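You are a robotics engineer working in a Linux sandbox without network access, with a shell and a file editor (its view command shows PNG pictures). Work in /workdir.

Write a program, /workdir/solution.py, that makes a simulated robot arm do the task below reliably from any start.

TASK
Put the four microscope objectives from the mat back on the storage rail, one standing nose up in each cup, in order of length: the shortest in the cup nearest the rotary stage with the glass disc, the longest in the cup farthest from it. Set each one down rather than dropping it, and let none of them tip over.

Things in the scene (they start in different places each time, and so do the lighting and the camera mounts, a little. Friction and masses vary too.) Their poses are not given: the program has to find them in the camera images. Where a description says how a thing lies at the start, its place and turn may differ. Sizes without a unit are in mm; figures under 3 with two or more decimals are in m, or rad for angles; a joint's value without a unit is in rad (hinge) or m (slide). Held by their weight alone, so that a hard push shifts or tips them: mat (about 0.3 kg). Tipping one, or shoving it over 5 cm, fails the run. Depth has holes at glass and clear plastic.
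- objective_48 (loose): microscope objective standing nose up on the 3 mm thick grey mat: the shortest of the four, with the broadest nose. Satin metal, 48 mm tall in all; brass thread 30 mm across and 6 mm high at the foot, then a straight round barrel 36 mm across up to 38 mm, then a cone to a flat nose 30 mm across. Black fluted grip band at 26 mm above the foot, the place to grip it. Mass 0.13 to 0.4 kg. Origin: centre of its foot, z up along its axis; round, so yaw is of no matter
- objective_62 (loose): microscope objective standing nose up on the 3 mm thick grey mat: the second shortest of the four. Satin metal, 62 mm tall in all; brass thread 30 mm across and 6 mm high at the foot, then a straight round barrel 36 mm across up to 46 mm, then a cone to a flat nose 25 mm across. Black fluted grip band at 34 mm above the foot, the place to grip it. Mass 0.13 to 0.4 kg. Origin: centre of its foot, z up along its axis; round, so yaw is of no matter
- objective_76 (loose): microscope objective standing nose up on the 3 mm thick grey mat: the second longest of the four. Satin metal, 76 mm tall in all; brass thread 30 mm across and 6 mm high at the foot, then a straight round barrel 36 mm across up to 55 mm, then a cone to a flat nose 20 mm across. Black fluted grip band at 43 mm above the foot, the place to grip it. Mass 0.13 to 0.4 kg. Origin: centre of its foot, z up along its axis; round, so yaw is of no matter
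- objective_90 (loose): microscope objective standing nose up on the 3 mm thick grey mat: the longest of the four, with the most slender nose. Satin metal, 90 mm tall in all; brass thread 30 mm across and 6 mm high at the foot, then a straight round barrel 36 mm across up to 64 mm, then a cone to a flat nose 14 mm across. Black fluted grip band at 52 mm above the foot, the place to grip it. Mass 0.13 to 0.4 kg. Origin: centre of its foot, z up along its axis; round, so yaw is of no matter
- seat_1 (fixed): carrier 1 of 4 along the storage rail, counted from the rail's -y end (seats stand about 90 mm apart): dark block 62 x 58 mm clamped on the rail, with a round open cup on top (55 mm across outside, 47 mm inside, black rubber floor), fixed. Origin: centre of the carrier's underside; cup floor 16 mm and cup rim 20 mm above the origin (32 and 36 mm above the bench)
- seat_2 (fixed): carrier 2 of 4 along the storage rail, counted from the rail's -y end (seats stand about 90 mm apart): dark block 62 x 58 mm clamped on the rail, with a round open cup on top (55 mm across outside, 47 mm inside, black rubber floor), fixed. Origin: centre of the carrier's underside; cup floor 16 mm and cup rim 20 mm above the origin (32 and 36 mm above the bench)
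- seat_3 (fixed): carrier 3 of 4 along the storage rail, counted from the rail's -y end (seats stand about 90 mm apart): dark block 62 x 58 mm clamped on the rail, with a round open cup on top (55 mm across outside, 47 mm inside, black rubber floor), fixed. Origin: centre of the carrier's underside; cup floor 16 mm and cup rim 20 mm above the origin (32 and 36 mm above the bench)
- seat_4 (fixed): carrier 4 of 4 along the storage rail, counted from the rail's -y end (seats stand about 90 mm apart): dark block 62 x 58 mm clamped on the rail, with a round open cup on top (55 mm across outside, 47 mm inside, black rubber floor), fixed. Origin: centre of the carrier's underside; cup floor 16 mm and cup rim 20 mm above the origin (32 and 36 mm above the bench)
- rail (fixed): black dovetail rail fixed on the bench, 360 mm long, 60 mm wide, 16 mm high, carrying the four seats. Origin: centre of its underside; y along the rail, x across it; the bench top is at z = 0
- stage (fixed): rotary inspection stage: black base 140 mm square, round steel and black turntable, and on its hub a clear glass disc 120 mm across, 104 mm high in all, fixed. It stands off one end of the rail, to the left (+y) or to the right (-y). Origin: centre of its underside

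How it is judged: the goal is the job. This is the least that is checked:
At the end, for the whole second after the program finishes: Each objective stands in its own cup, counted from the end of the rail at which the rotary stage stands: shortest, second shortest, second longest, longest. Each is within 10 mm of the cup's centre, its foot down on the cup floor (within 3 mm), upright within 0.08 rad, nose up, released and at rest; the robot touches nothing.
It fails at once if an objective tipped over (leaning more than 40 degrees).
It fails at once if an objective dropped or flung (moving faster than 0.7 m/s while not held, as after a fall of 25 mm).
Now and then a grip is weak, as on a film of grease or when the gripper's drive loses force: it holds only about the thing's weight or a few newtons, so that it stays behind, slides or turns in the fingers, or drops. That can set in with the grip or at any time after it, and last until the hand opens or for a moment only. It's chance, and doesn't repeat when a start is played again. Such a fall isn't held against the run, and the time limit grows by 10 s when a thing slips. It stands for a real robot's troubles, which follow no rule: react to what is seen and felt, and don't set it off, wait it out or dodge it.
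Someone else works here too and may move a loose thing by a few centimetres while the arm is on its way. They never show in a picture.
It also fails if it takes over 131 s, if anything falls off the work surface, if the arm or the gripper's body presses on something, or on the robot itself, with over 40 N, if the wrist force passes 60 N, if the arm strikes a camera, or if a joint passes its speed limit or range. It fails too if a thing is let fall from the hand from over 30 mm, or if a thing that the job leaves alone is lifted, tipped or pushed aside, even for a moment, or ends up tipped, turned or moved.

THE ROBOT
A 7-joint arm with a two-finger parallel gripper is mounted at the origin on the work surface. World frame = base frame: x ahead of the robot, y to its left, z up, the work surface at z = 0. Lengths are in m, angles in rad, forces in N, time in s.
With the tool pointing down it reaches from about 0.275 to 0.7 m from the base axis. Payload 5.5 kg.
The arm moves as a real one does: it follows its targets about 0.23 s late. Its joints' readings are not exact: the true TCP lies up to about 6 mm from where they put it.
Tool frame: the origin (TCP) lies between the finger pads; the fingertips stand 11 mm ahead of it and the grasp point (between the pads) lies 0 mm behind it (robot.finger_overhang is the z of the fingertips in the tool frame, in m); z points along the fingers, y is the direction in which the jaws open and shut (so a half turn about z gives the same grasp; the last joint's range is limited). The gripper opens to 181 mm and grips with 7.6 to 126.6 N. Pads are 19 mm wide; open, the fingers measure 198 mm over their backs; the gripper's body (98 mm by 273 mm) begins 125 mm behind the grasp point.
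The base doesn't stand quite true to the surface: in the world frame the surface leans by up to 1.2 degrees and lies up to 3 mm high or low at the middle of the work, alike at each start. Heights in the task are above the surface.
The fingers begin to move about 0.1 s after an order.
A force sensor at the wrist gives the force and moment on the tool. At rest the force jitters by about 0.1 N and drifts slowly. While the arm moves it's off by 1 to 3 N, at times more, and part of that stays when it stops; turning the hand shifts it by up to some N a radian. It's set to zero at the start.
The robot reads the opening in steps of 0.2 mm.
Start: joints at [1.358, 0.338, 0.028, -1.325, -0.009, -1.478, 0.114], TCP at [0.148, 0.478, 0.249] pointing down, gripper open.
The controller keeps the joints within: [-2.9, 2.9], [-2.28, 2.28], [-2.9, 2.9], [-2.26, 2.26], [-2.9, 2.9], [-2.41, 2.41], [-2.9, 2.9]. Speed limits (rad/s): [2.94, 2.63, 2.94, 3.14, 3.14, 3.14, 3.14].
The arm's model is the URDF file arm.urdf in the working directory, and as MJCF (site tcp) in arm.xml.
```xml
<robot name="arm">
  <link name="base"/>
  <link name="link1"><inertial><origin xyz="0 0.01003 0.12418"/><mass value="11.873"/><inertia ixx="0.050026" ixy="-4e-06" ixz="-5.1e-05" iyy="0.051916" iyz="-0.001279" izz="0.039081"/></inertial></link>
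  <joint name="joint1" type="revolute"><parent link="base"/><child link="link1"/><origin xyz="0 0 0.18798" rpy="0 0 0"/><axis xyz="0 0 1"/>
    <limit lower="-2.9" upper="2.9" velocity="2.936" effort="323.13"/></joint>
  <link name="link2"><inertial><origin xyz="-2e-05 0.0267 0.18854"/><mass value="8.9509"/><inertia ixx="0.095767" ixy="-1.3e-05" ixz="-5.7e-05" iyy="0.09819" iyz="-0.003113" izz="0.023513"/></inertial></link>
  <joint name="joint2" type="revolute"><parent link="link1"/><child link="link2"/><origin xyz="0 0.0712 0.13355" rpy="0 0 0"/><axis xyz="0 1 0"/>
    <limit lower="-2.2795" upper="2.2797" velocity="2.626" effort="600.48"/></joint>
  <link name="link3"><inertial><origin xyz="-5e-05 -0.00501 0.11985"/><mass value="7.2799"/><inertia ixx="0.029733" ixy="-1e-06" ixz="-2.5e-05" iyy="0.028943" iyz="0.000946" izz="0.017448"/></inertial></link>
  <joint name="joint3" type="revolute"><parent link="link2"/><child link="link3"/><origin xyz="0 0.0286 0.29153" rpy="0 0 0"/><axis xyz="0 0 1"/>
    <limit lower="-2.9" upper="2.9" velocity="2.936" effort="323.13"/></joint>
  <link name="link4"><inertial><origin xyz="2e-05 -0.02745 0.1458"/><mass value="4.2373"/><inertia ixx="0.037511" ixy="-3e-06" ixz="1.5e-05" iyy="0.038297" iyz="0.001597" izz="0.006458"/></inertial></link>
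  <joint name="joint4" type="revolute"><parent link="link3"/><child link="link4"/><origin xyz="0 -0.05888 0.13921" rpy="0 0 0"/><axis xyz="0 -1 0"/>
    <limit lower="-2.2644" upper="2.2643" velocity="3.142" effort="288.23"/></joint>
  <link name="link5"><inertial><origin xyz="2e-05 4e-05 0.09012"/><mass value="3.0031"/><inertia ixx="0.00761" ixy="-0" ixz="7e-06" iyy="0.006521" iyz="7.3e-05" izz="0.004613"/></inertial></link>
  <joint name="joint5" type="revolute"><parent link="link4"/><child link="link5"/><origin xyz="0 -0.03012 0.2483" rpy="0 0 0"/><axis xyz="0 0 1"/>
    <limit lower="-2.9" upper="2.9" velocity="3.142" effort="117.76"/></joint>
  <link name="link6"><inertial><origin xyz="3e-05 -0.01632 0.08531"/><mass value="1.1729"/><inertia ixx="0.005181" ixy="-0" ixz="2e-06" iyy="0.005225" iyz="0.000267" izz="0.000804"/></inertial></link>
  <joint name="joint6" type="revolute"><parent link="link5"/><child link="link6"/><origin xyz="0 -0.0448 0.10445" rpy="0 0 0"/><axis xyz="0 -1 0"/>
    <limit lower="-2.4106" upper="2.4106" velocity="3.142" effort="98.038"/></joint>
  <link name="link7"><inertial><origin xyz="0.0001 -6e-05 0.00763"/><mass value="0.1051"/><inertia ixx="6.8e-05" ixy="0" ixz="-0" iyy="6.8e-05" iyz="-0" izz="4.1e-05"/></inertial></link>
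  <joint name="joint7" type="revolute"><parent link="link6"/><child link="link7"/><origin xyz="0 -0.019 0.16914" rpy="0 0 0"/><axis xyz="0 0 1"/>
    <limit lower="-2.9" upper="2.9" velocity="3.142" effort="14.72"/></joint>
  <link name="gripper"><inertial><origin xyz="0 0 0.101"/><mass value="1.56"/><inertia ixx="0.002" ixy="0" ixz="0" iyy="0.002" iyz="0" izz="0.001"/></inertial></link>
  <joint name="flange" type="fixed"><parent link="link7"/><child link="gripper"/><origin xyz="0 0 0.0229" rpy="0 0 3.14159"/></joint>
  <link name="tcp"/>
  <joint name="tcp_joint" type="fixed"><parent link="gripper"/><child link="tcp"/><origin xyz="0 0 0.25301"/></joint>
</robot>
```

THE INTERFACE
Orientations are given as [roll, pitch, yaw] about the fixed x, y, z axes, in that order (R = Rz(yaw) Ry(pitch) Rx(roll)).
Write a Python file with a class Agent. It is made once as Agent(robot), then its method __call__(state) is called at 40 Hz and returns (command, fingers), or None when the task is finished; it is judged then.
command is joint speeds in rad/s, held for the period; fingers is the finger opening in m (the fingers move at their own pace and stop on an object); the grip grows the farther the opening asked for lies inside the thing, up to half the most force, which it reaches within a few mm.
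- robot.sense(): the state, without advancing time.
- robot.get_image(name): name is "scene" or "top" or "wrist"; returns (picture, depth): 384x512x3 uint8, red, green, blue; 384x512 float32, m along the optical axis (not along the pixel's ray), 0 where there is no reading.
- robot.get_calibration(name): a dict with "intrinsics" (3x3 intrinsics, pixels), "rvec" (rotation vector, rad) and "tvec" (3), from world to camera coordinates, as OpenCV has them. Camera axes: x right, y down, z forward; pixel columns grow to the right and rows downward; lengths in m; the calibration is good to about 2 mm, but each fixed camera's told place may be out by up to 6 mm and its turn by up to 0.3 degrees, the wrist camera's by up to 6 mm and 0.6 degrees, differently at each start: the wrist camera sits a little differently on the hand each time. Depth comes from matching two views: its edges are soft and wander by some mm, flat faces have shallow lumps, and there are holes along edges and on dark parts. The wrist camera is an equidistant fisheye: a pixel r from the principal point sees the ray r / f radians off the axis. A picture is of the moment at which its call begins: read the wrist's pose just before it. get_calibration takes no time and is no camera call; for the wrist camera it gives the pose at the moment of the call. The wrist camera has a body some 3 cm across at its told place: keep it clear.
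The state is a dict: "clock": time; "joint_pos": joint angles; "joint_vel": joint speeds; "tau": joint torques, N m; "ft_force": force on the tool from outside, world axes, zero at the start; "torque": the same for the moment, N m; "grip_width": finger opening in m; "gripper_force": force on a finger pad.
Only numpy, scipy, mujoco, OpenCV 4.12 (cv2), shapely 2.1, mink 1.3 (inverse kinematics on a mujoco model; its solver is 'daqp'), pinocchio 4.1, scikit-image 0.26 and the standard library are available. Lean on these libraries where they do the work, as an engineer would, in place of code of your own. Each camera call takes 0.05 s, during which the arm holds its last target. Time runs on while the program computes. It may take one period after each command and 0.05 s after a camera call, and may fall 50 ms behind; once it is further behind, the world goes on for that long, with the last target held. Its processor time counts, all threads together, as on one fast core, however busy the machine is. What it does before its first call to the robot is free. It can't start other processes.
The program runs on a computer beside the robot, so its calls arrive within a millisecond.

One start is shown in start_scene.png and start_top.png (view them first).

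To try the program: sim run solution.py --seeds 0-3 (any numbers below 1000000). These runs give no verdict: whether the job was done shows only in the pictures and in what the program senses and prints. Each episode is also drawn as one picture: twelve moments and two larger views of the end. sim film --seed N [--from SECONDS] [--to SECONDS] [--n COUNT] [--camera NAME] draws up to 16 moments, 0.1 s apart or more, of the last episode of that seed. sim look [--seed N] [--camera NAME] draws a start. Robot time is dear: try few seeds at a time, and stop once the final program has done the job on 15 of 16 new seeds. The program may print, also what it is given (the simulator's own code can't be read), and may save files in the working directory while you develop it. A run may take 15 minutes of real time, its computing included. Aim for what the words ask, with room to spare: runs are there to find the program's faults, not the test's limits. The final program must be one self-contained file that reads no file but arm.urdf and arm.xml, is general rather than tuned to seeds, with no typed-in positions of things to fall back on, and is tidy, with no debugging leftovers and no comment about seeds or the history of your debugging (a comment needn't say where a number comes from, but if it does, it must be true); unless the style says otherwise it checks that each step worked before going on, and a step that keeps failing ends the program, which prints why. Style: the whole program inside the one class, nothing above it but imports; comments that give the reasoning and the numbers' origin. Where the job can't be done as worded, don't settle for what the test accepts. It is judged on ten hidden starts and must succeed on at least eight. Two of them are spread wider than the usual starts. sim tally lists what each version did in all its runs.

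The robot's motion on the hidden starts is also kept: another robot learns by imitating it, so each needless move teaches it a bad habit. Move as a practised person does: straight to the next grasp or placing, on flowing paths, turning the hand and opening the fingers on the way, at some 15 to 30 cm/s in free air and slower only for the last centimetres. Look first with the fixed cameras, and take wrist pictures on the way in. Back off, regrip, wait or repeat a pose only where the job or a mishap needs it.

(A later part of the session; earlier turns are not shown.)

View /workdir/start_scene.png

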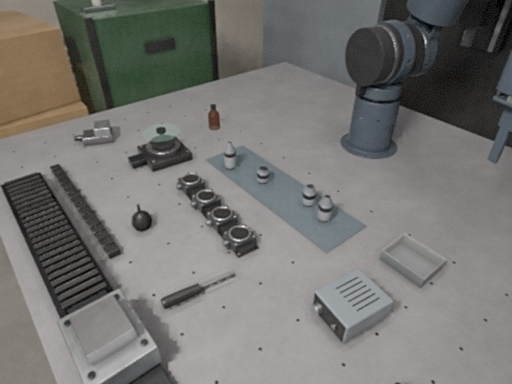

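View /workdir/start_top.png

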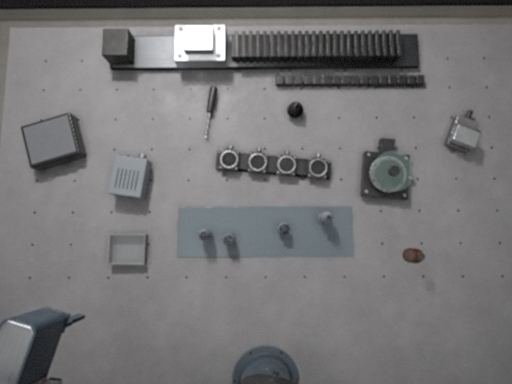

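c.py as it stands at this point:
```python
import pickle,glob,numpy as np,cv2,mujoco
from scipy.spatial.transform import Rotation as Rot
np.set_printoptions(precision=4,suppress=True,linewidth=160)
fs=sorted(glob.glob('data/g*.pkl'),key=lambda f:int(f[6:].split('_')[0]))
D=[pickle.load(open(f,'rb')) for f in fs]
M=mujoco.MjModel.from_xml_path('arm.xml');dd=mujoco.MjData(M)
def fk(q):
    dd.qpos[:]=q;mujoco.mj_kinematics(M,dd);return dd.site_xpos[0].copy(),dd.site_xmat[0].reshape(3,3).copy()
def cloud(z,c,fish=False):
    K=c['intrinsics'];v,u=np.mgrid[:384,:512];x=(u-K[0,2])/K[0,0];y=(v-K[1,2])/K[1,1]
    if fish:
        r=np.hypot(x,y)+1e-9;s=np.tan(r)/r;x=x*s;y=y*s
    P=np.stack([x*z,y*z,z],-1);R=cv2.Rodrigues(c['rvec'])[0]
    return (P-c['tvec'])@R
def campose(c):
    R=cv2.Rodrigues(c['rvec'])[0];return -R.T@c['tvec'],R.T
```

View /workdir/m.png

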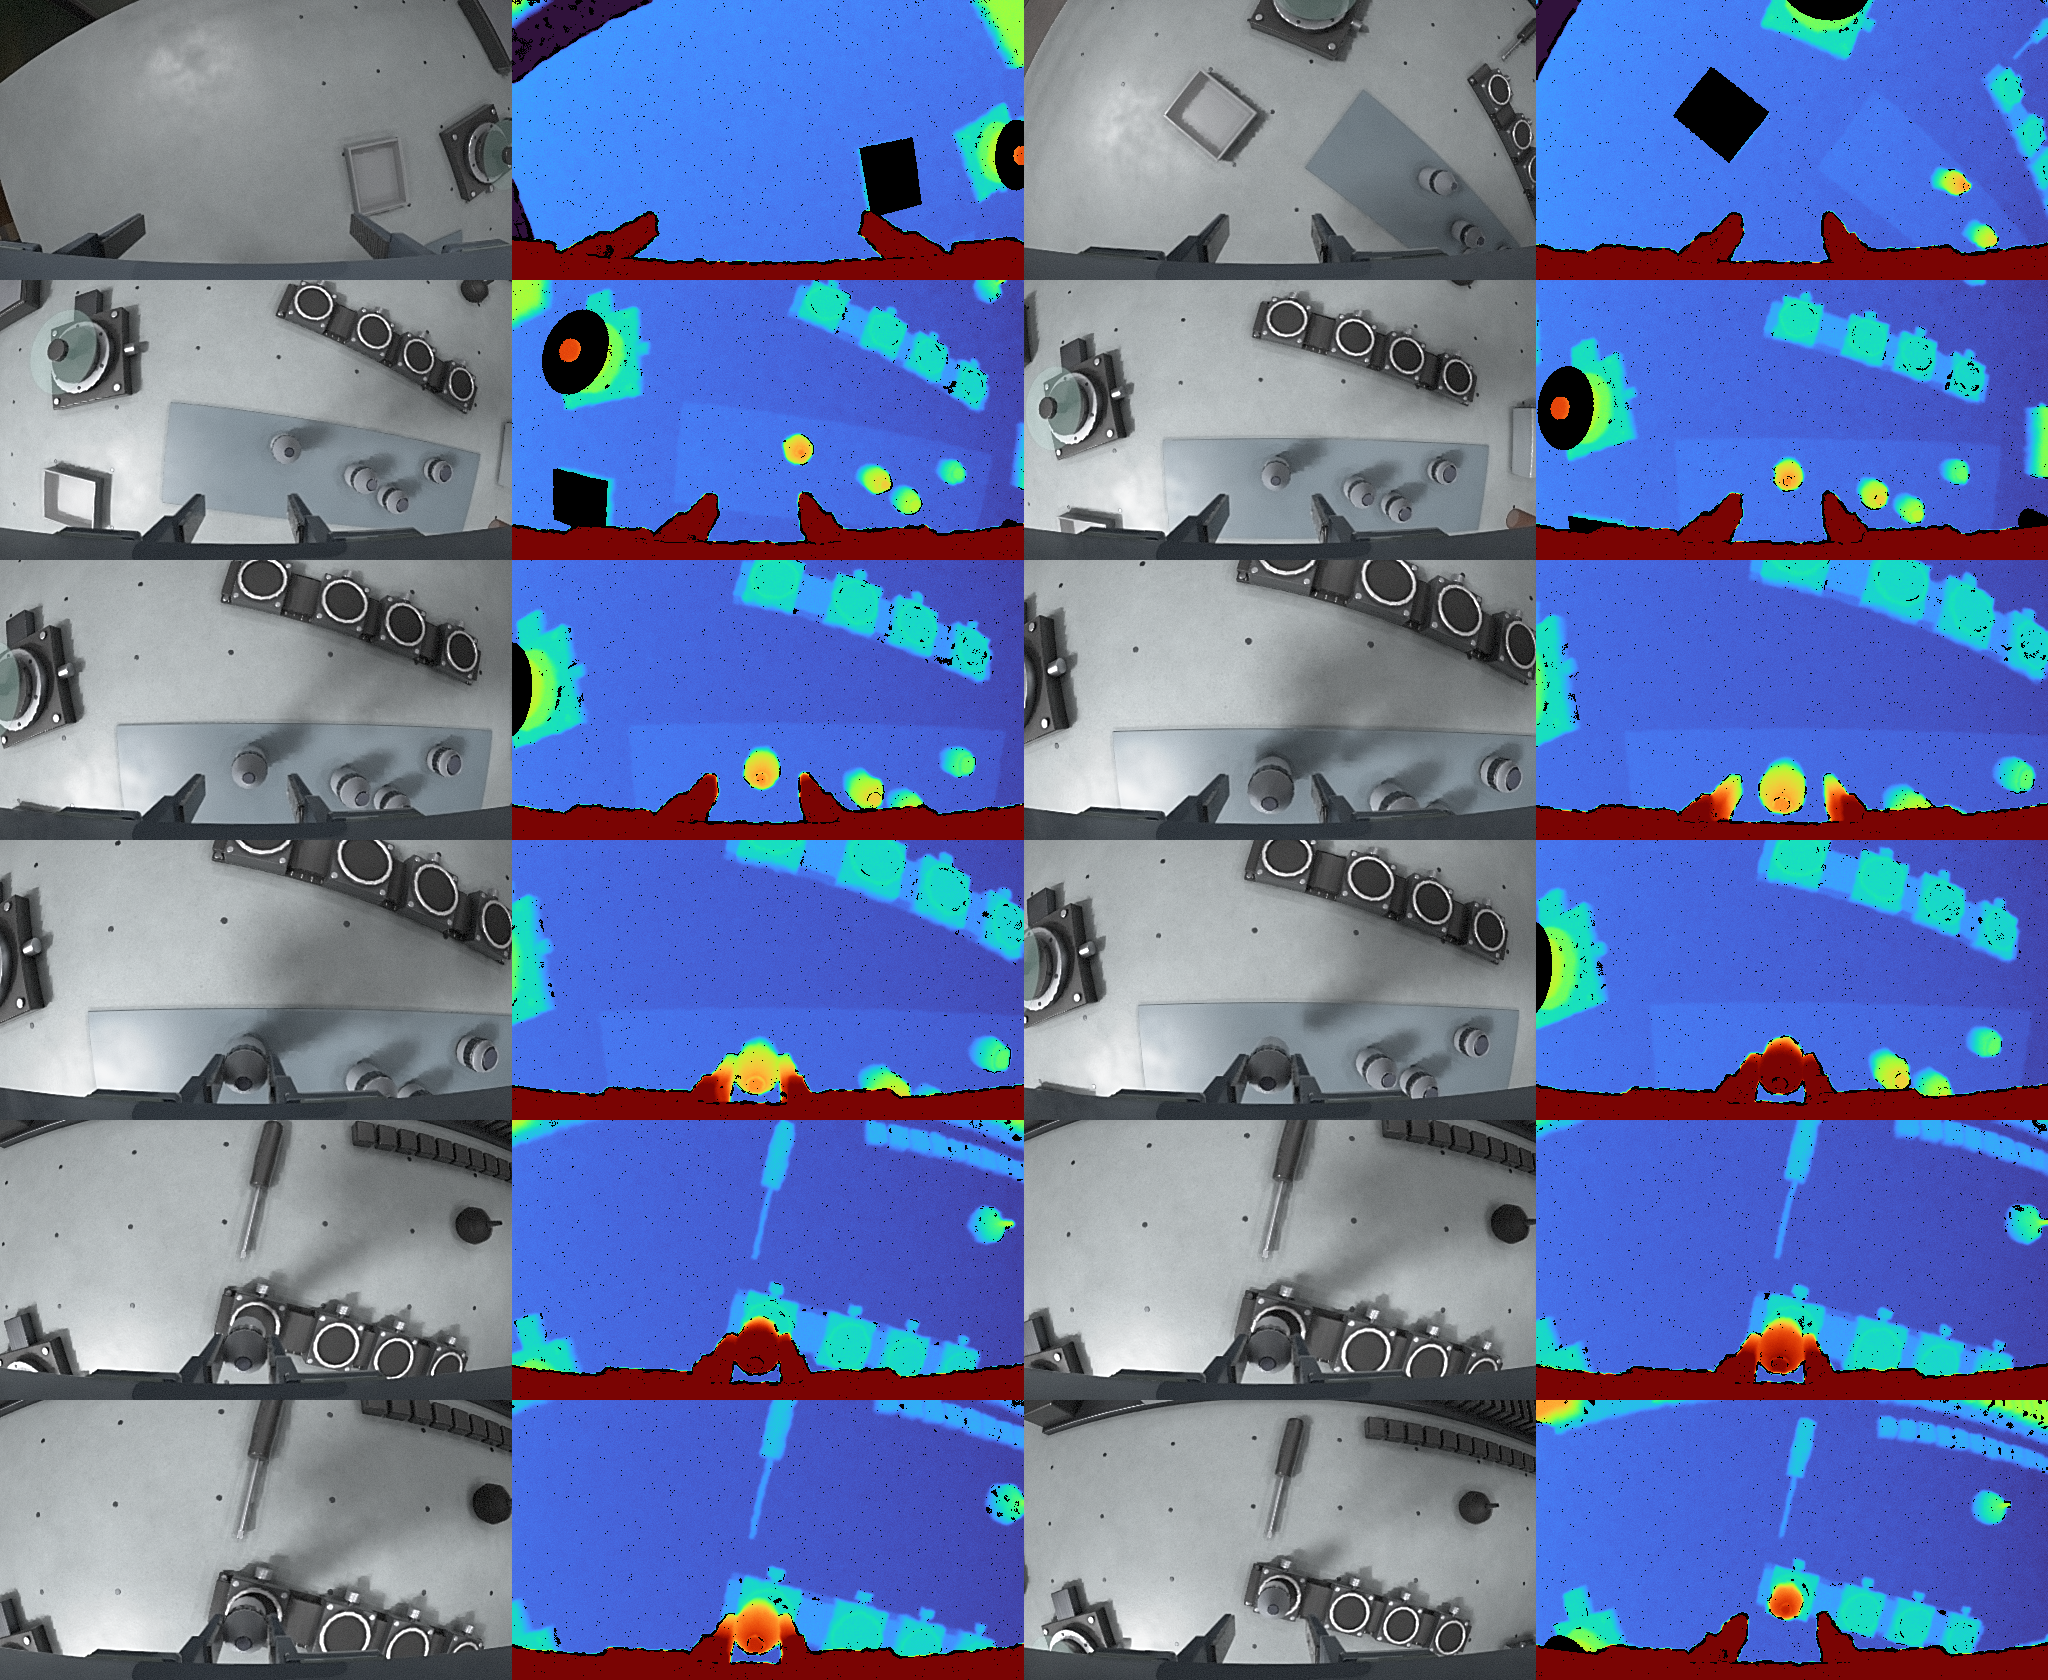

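```bash
cd /workdir; cat > v4.py <<'E'
from c import *
log,pics=pickle.load(open('probe.pkl','rb'))
W=[p for p in pics if p[0]=='wrist']
rows=[]
for i in (4,5,7,9):
    n,st,c,(im,z)=W[i]
    p,R=fk(st['joint_pos']);P=(cloud(z,c,True)-p)@R
    h=cv2.applyColorMap((np.clip((.06-P[...,2])/.14,0,1)*255).astype(np.uint8),cv2.COLORMAP_TURBO);h[z==0]=0
    rows.append(cv2.resize(np.hstack([cv2.convertScaleAbs(im[175:275,160:340,::-1],alpha=1.5),h[175:275,160:340]]),None,fx=4,fy=4,interpolation=cv2.INTER_NEAREST))
cv2.imwrite('m.png',np.vstack(rows))
# scatter of the hand's points
def sc(P,a,b,lim,s=4000):
    im=np.full((int((lim[3]-lim[2])*s),int((lim[1]-lim[0])*s),3),255,np.uint8)
    for g in np.arange(-.2,.2,.01):
        cv2.line(im,(int((g-lim[0])*s),0),(int((g-lim[0])*s),2000),(220,220,220) if abs(g)>1e-6 else (0,0,255));cv2.line(im,(0,int((g-lim[2])*s)),(2000,int((g-lim[2])*s)),(220,220,220) if abs(g)>1e-6 else (0,0,255))
    for q in P: cv2.circle(im,(int((q[a]-lim[0])*s),int((q[b]-lim[2])*s)),1,(0,0,0),-1)
    return im
rows=[]
for i in (0,4,7):
    n,st,c,(im,z)=W[i]
    p,R=fk(st['joint_pos']);P=((cloud(z,c,True)-p)@R)[z>0];P=P[(abs(P[:,0])<.03)&(P[:,2]<.06)]
    rows.append(np.hstack([sc(P,1,2,(-.14,.14,-.1,.04)),sc(P[(P[:,1]>.017)&(P[:,1]<.11)],0,2,(-.03,.03,-.1,.04)),sc(P[abs(P[:,1])<.006],0,2,(-.03,.03,-.1,.04))]))
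cv2.imwrite('m2.png',np.vstack(rows))
E
python v4.py
```

View /workdir/m.png

View /workdir/m2.png

View /workdir/pics/film_14_0.png

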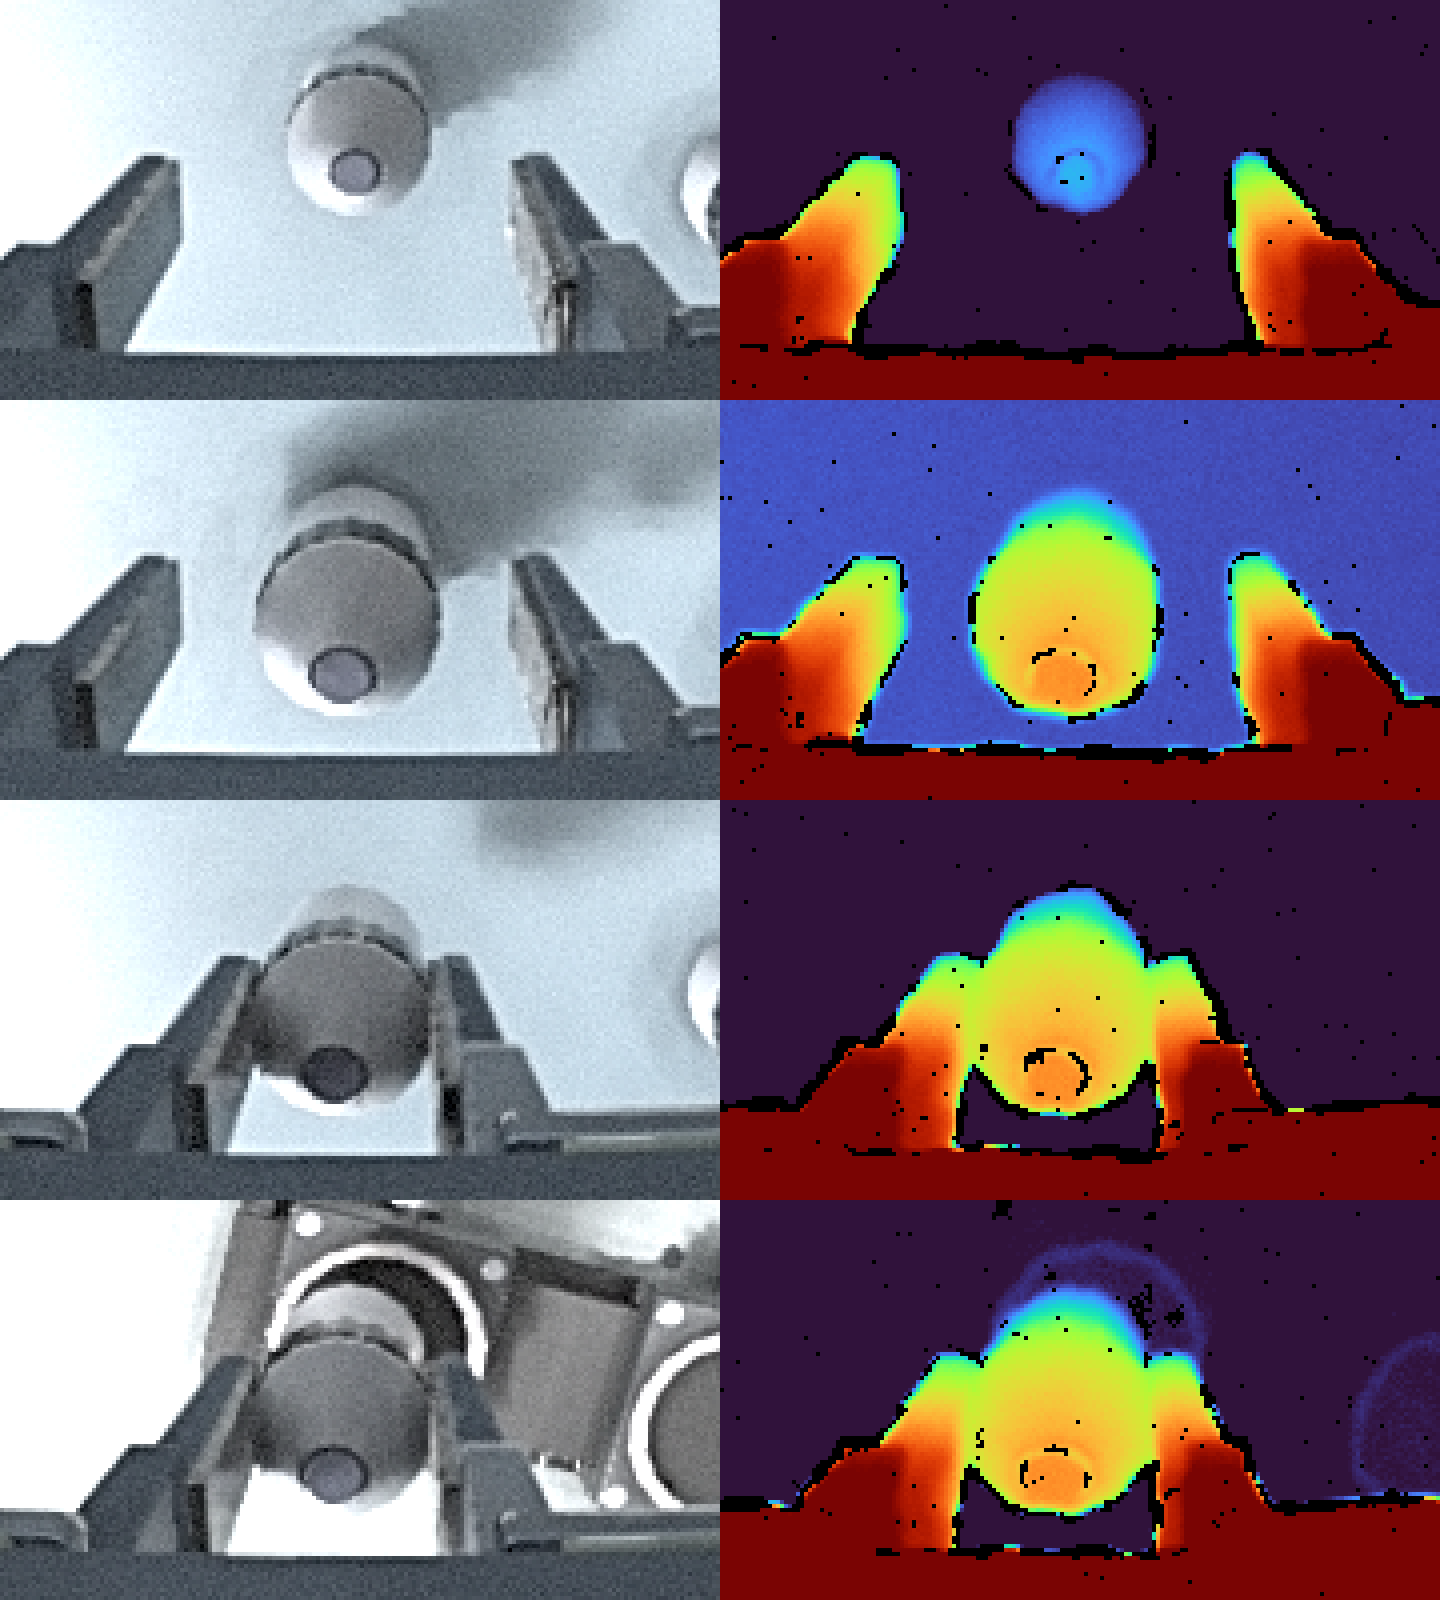

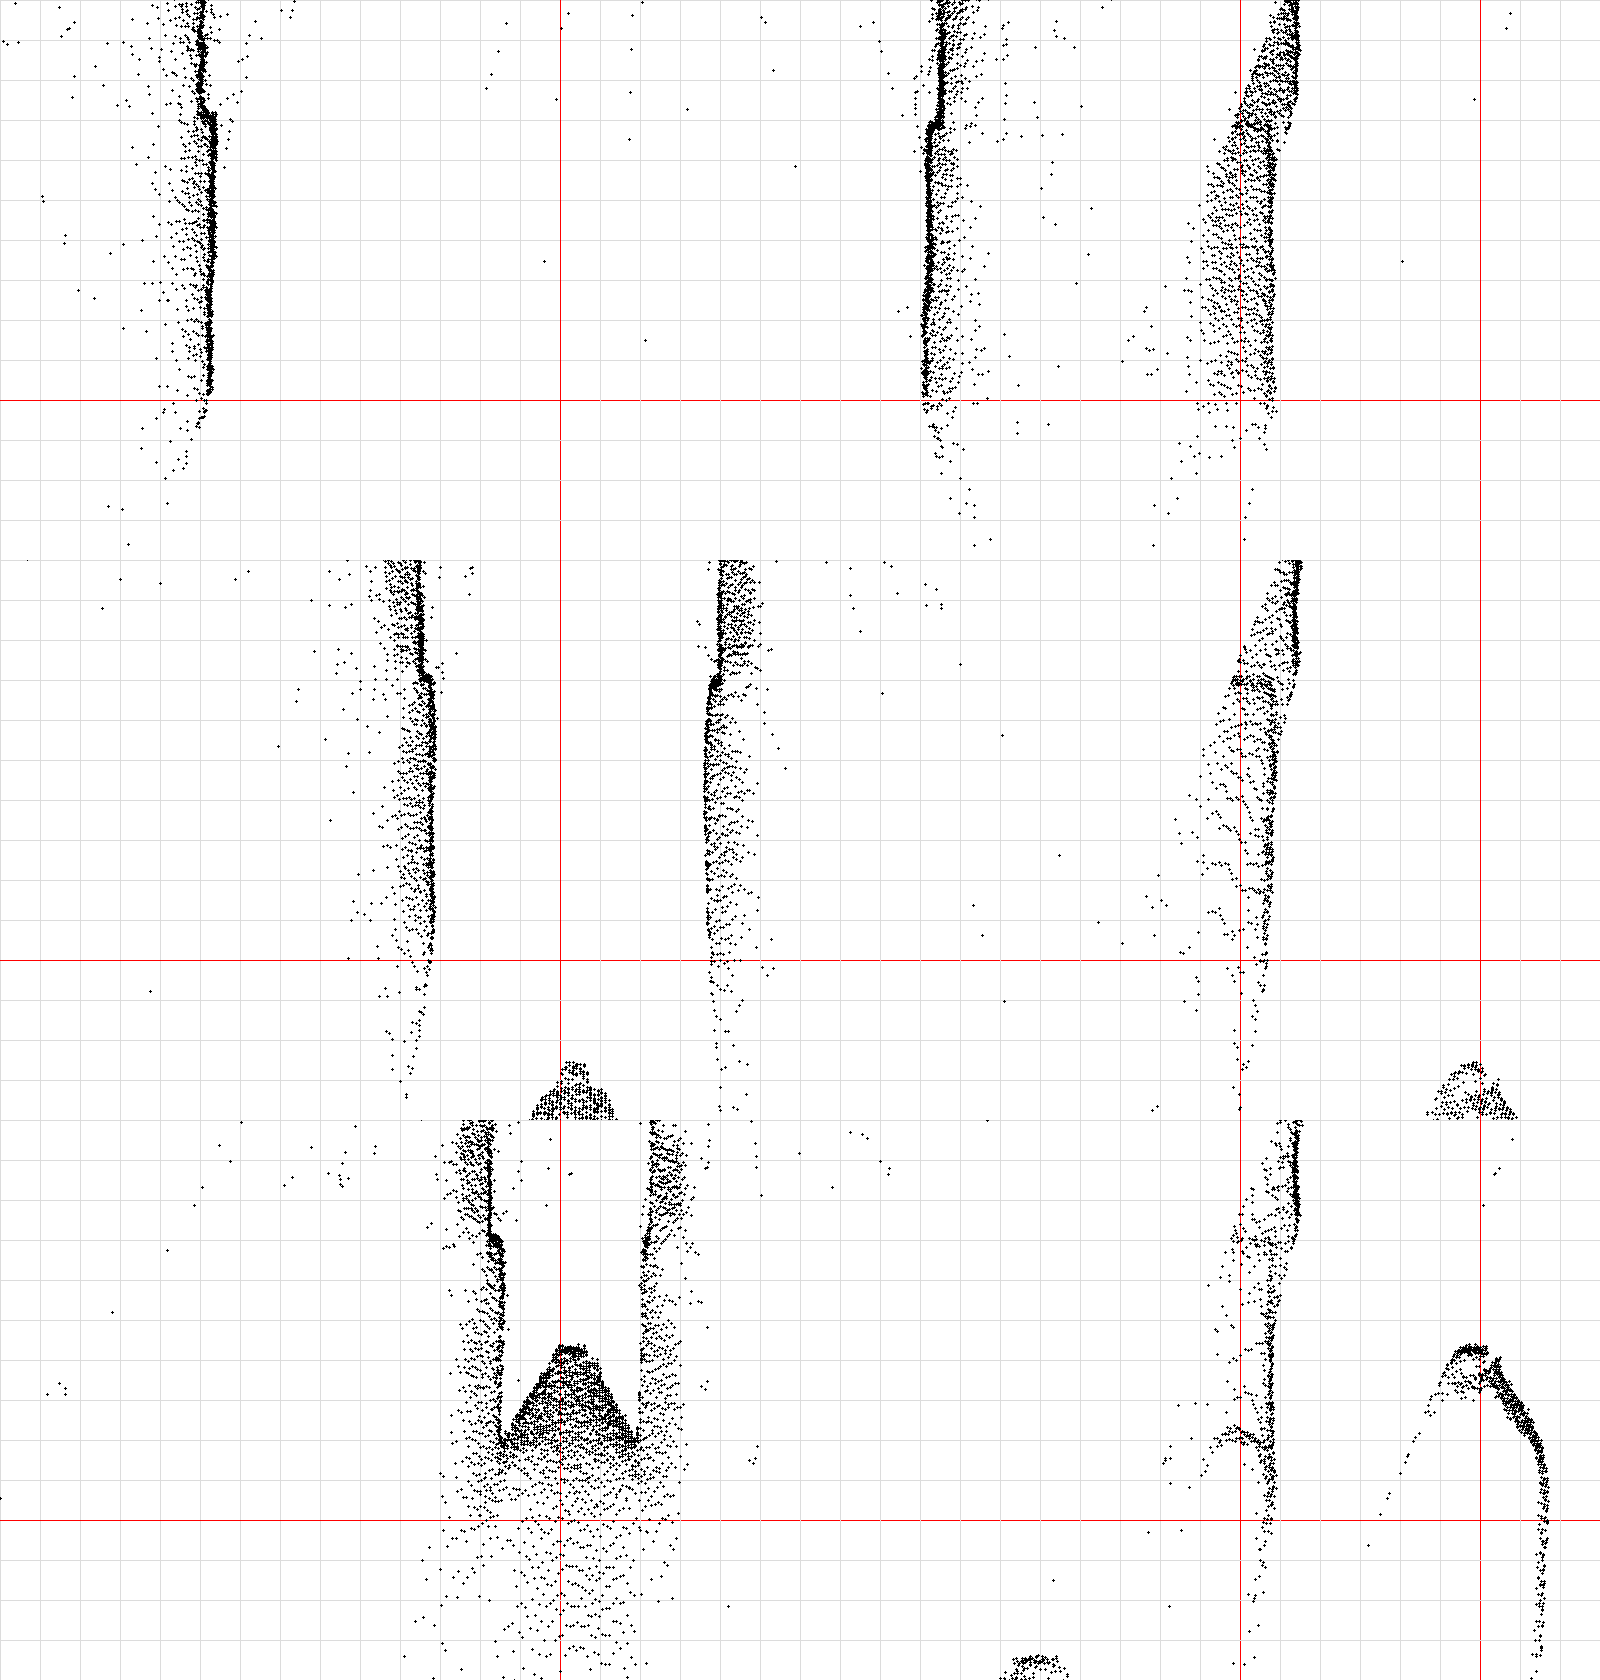

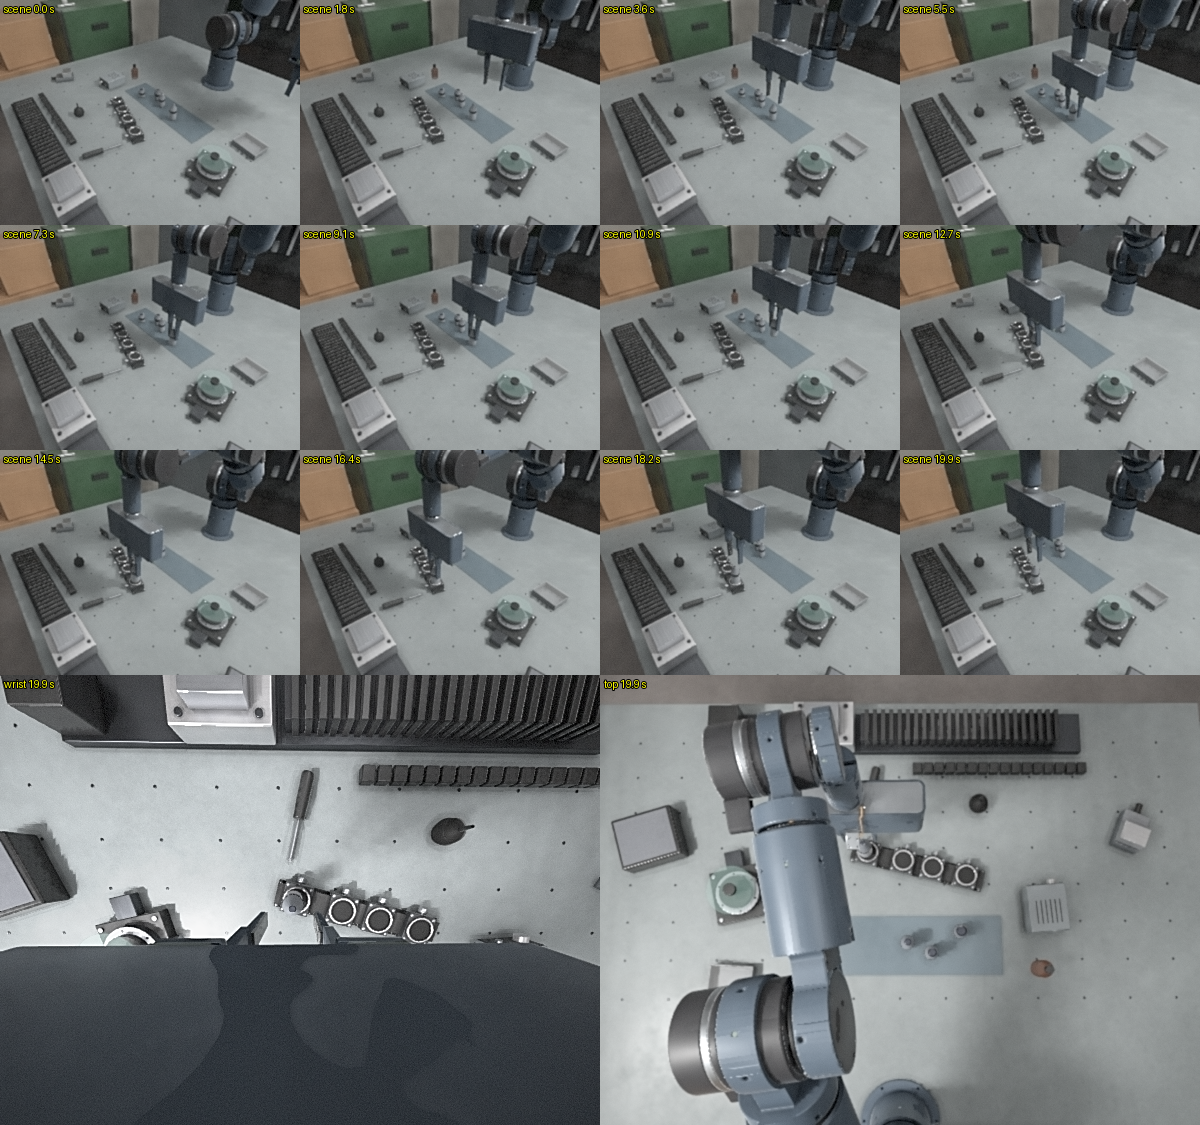

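```bash
cd /workdir; cat > v5.py <<'E'
from c import *
from scipy import ndimage
A=[]
for i,d in enumerate(D):
    p,R=fk(d['st']['joint_pos']);z=d['wrist'][0][1];P=((cloud(z,d['wrist'][1],True)-p)@R)[z>0];w=d['st']['grip_width']/2
    o=[]
    for s in (1,-1):
        Q=P[(abs(P[:,0])<.022)&(abs(P[:,1]*s-w)<.02)&(P[:,2]>-.09)&(P[:,2]<0)]*[1,s,1]
        low=Q[(Q[:,2]>-.05)&(Q[:,2]<-.01)]
        y=np.percentile(low[:,1],25); y=np.median(low[abs(low[:,1]-y)<.001,1])
        fr=low[(low[:,1]>y+.002)&(low[:,1]<y+.007)];x=np.percentile(fr[:,0],75);x=np.median(fr[abs(fr[:,0]-x)<.0015,0])
        up=Q[(Q[:,2]<-.052)&(Q[:,0]<x-.004)&(Q[:,0]>x-.013)&(Q[:,1]<y+.005)]
        # step
        zs=np.arange(-.08,-.052,.0005);sc=[np.sum((up[:,2]<k)==(up[:,1]>y+.0015)) for k in zs]
        o.append([x,s*(y-w),zs[np.argmax(sc)]])
    Q=P[(abs(P[:,1])<.05)&(P[:,2]<-.14)&(P[:,2]>-.19)]
    h=(cloud(z,d['wrist'][1],True))[150:200,230:290,2]
    o=np.array(o);A.append(np.r_[o.mean(0),np.median(Q[:,0]),np.median(h)]);print(i,o.ravel()*1e3,A[-1]*1e3)
print(np.mean(A,0)*1e3,np.std(A,0)*1e3)
E
python v5.py
```

```text
0 [  7.5253   1.8212 -69.5      7.0097   3.1925 -72.5   ] [  7.2675   2.5068 -71.      30.5816  13.1165]
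1 [  7.8155  -2.9579 -69.5      7.537   -3.0436 -80.    ] [  7.6763  -3.0008 -74.75    31.201    8.5822]
2 [  6.254    1.5655 -66.       6.7491   1.8103 -65.5   ] [  6.5015   1.6879 -65.75    29.0929   5.3966]
3 [ 10.5813   0.5268 -68.5     10.325    1.0905 -80.    ] [ 10.4531   0.8086 -74.25    33.7916  10.7558]
4 [ 12.4692   0.7261 -80.      11.1545   1.1851 -80.    ] [ 11.8119   0.9556 -80.      35.1352   3.6104]
5 [ 14.1894   2.9735 -80.      15.2381   2.2551 -80.    ] [ 14.7137   2.6143 -80.      37.5541   2.8176]
6 [  9.8035   2.6059 -72.       8.9128   2.3863 -72.    ] [  9.3581   2.4961 -72.      32.9187  10.4173]
7 [  9.8926  -0.3818 -68.       8.8631  -0.7111 -69.    ] [  9.3778  -0.5465 -68.5     33.2522   6.5611]
8 [  8.6136  -0.8826 -69.       9.5028  -0.6437 -66.5   ] [  9.0582  -0.7632 -67.75    31.9385   7.6859]
9 [ 11.1987   3.1492 -69.      10.5591   3.8476 -70.5   ] [ 10.8789   3.4984 -69.75    32.9849  10.1985]
10 [  7.3963  -3.0977 -62.5      6.451   -2.8062 -80.    ] [  6.9237  -2.9519 -71.25    30.2813   4.5722]
11 [  6.0767   3.2732 -80.       5.5693   3.3996 -64.    ] [  5.823    3.3364 -72.      29.081    5.3631]
[  9.1536   0.8868 -72.25    32.3177   7.4231] [2.4425 2.166  4.2414 2.3916 3.0899]
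```

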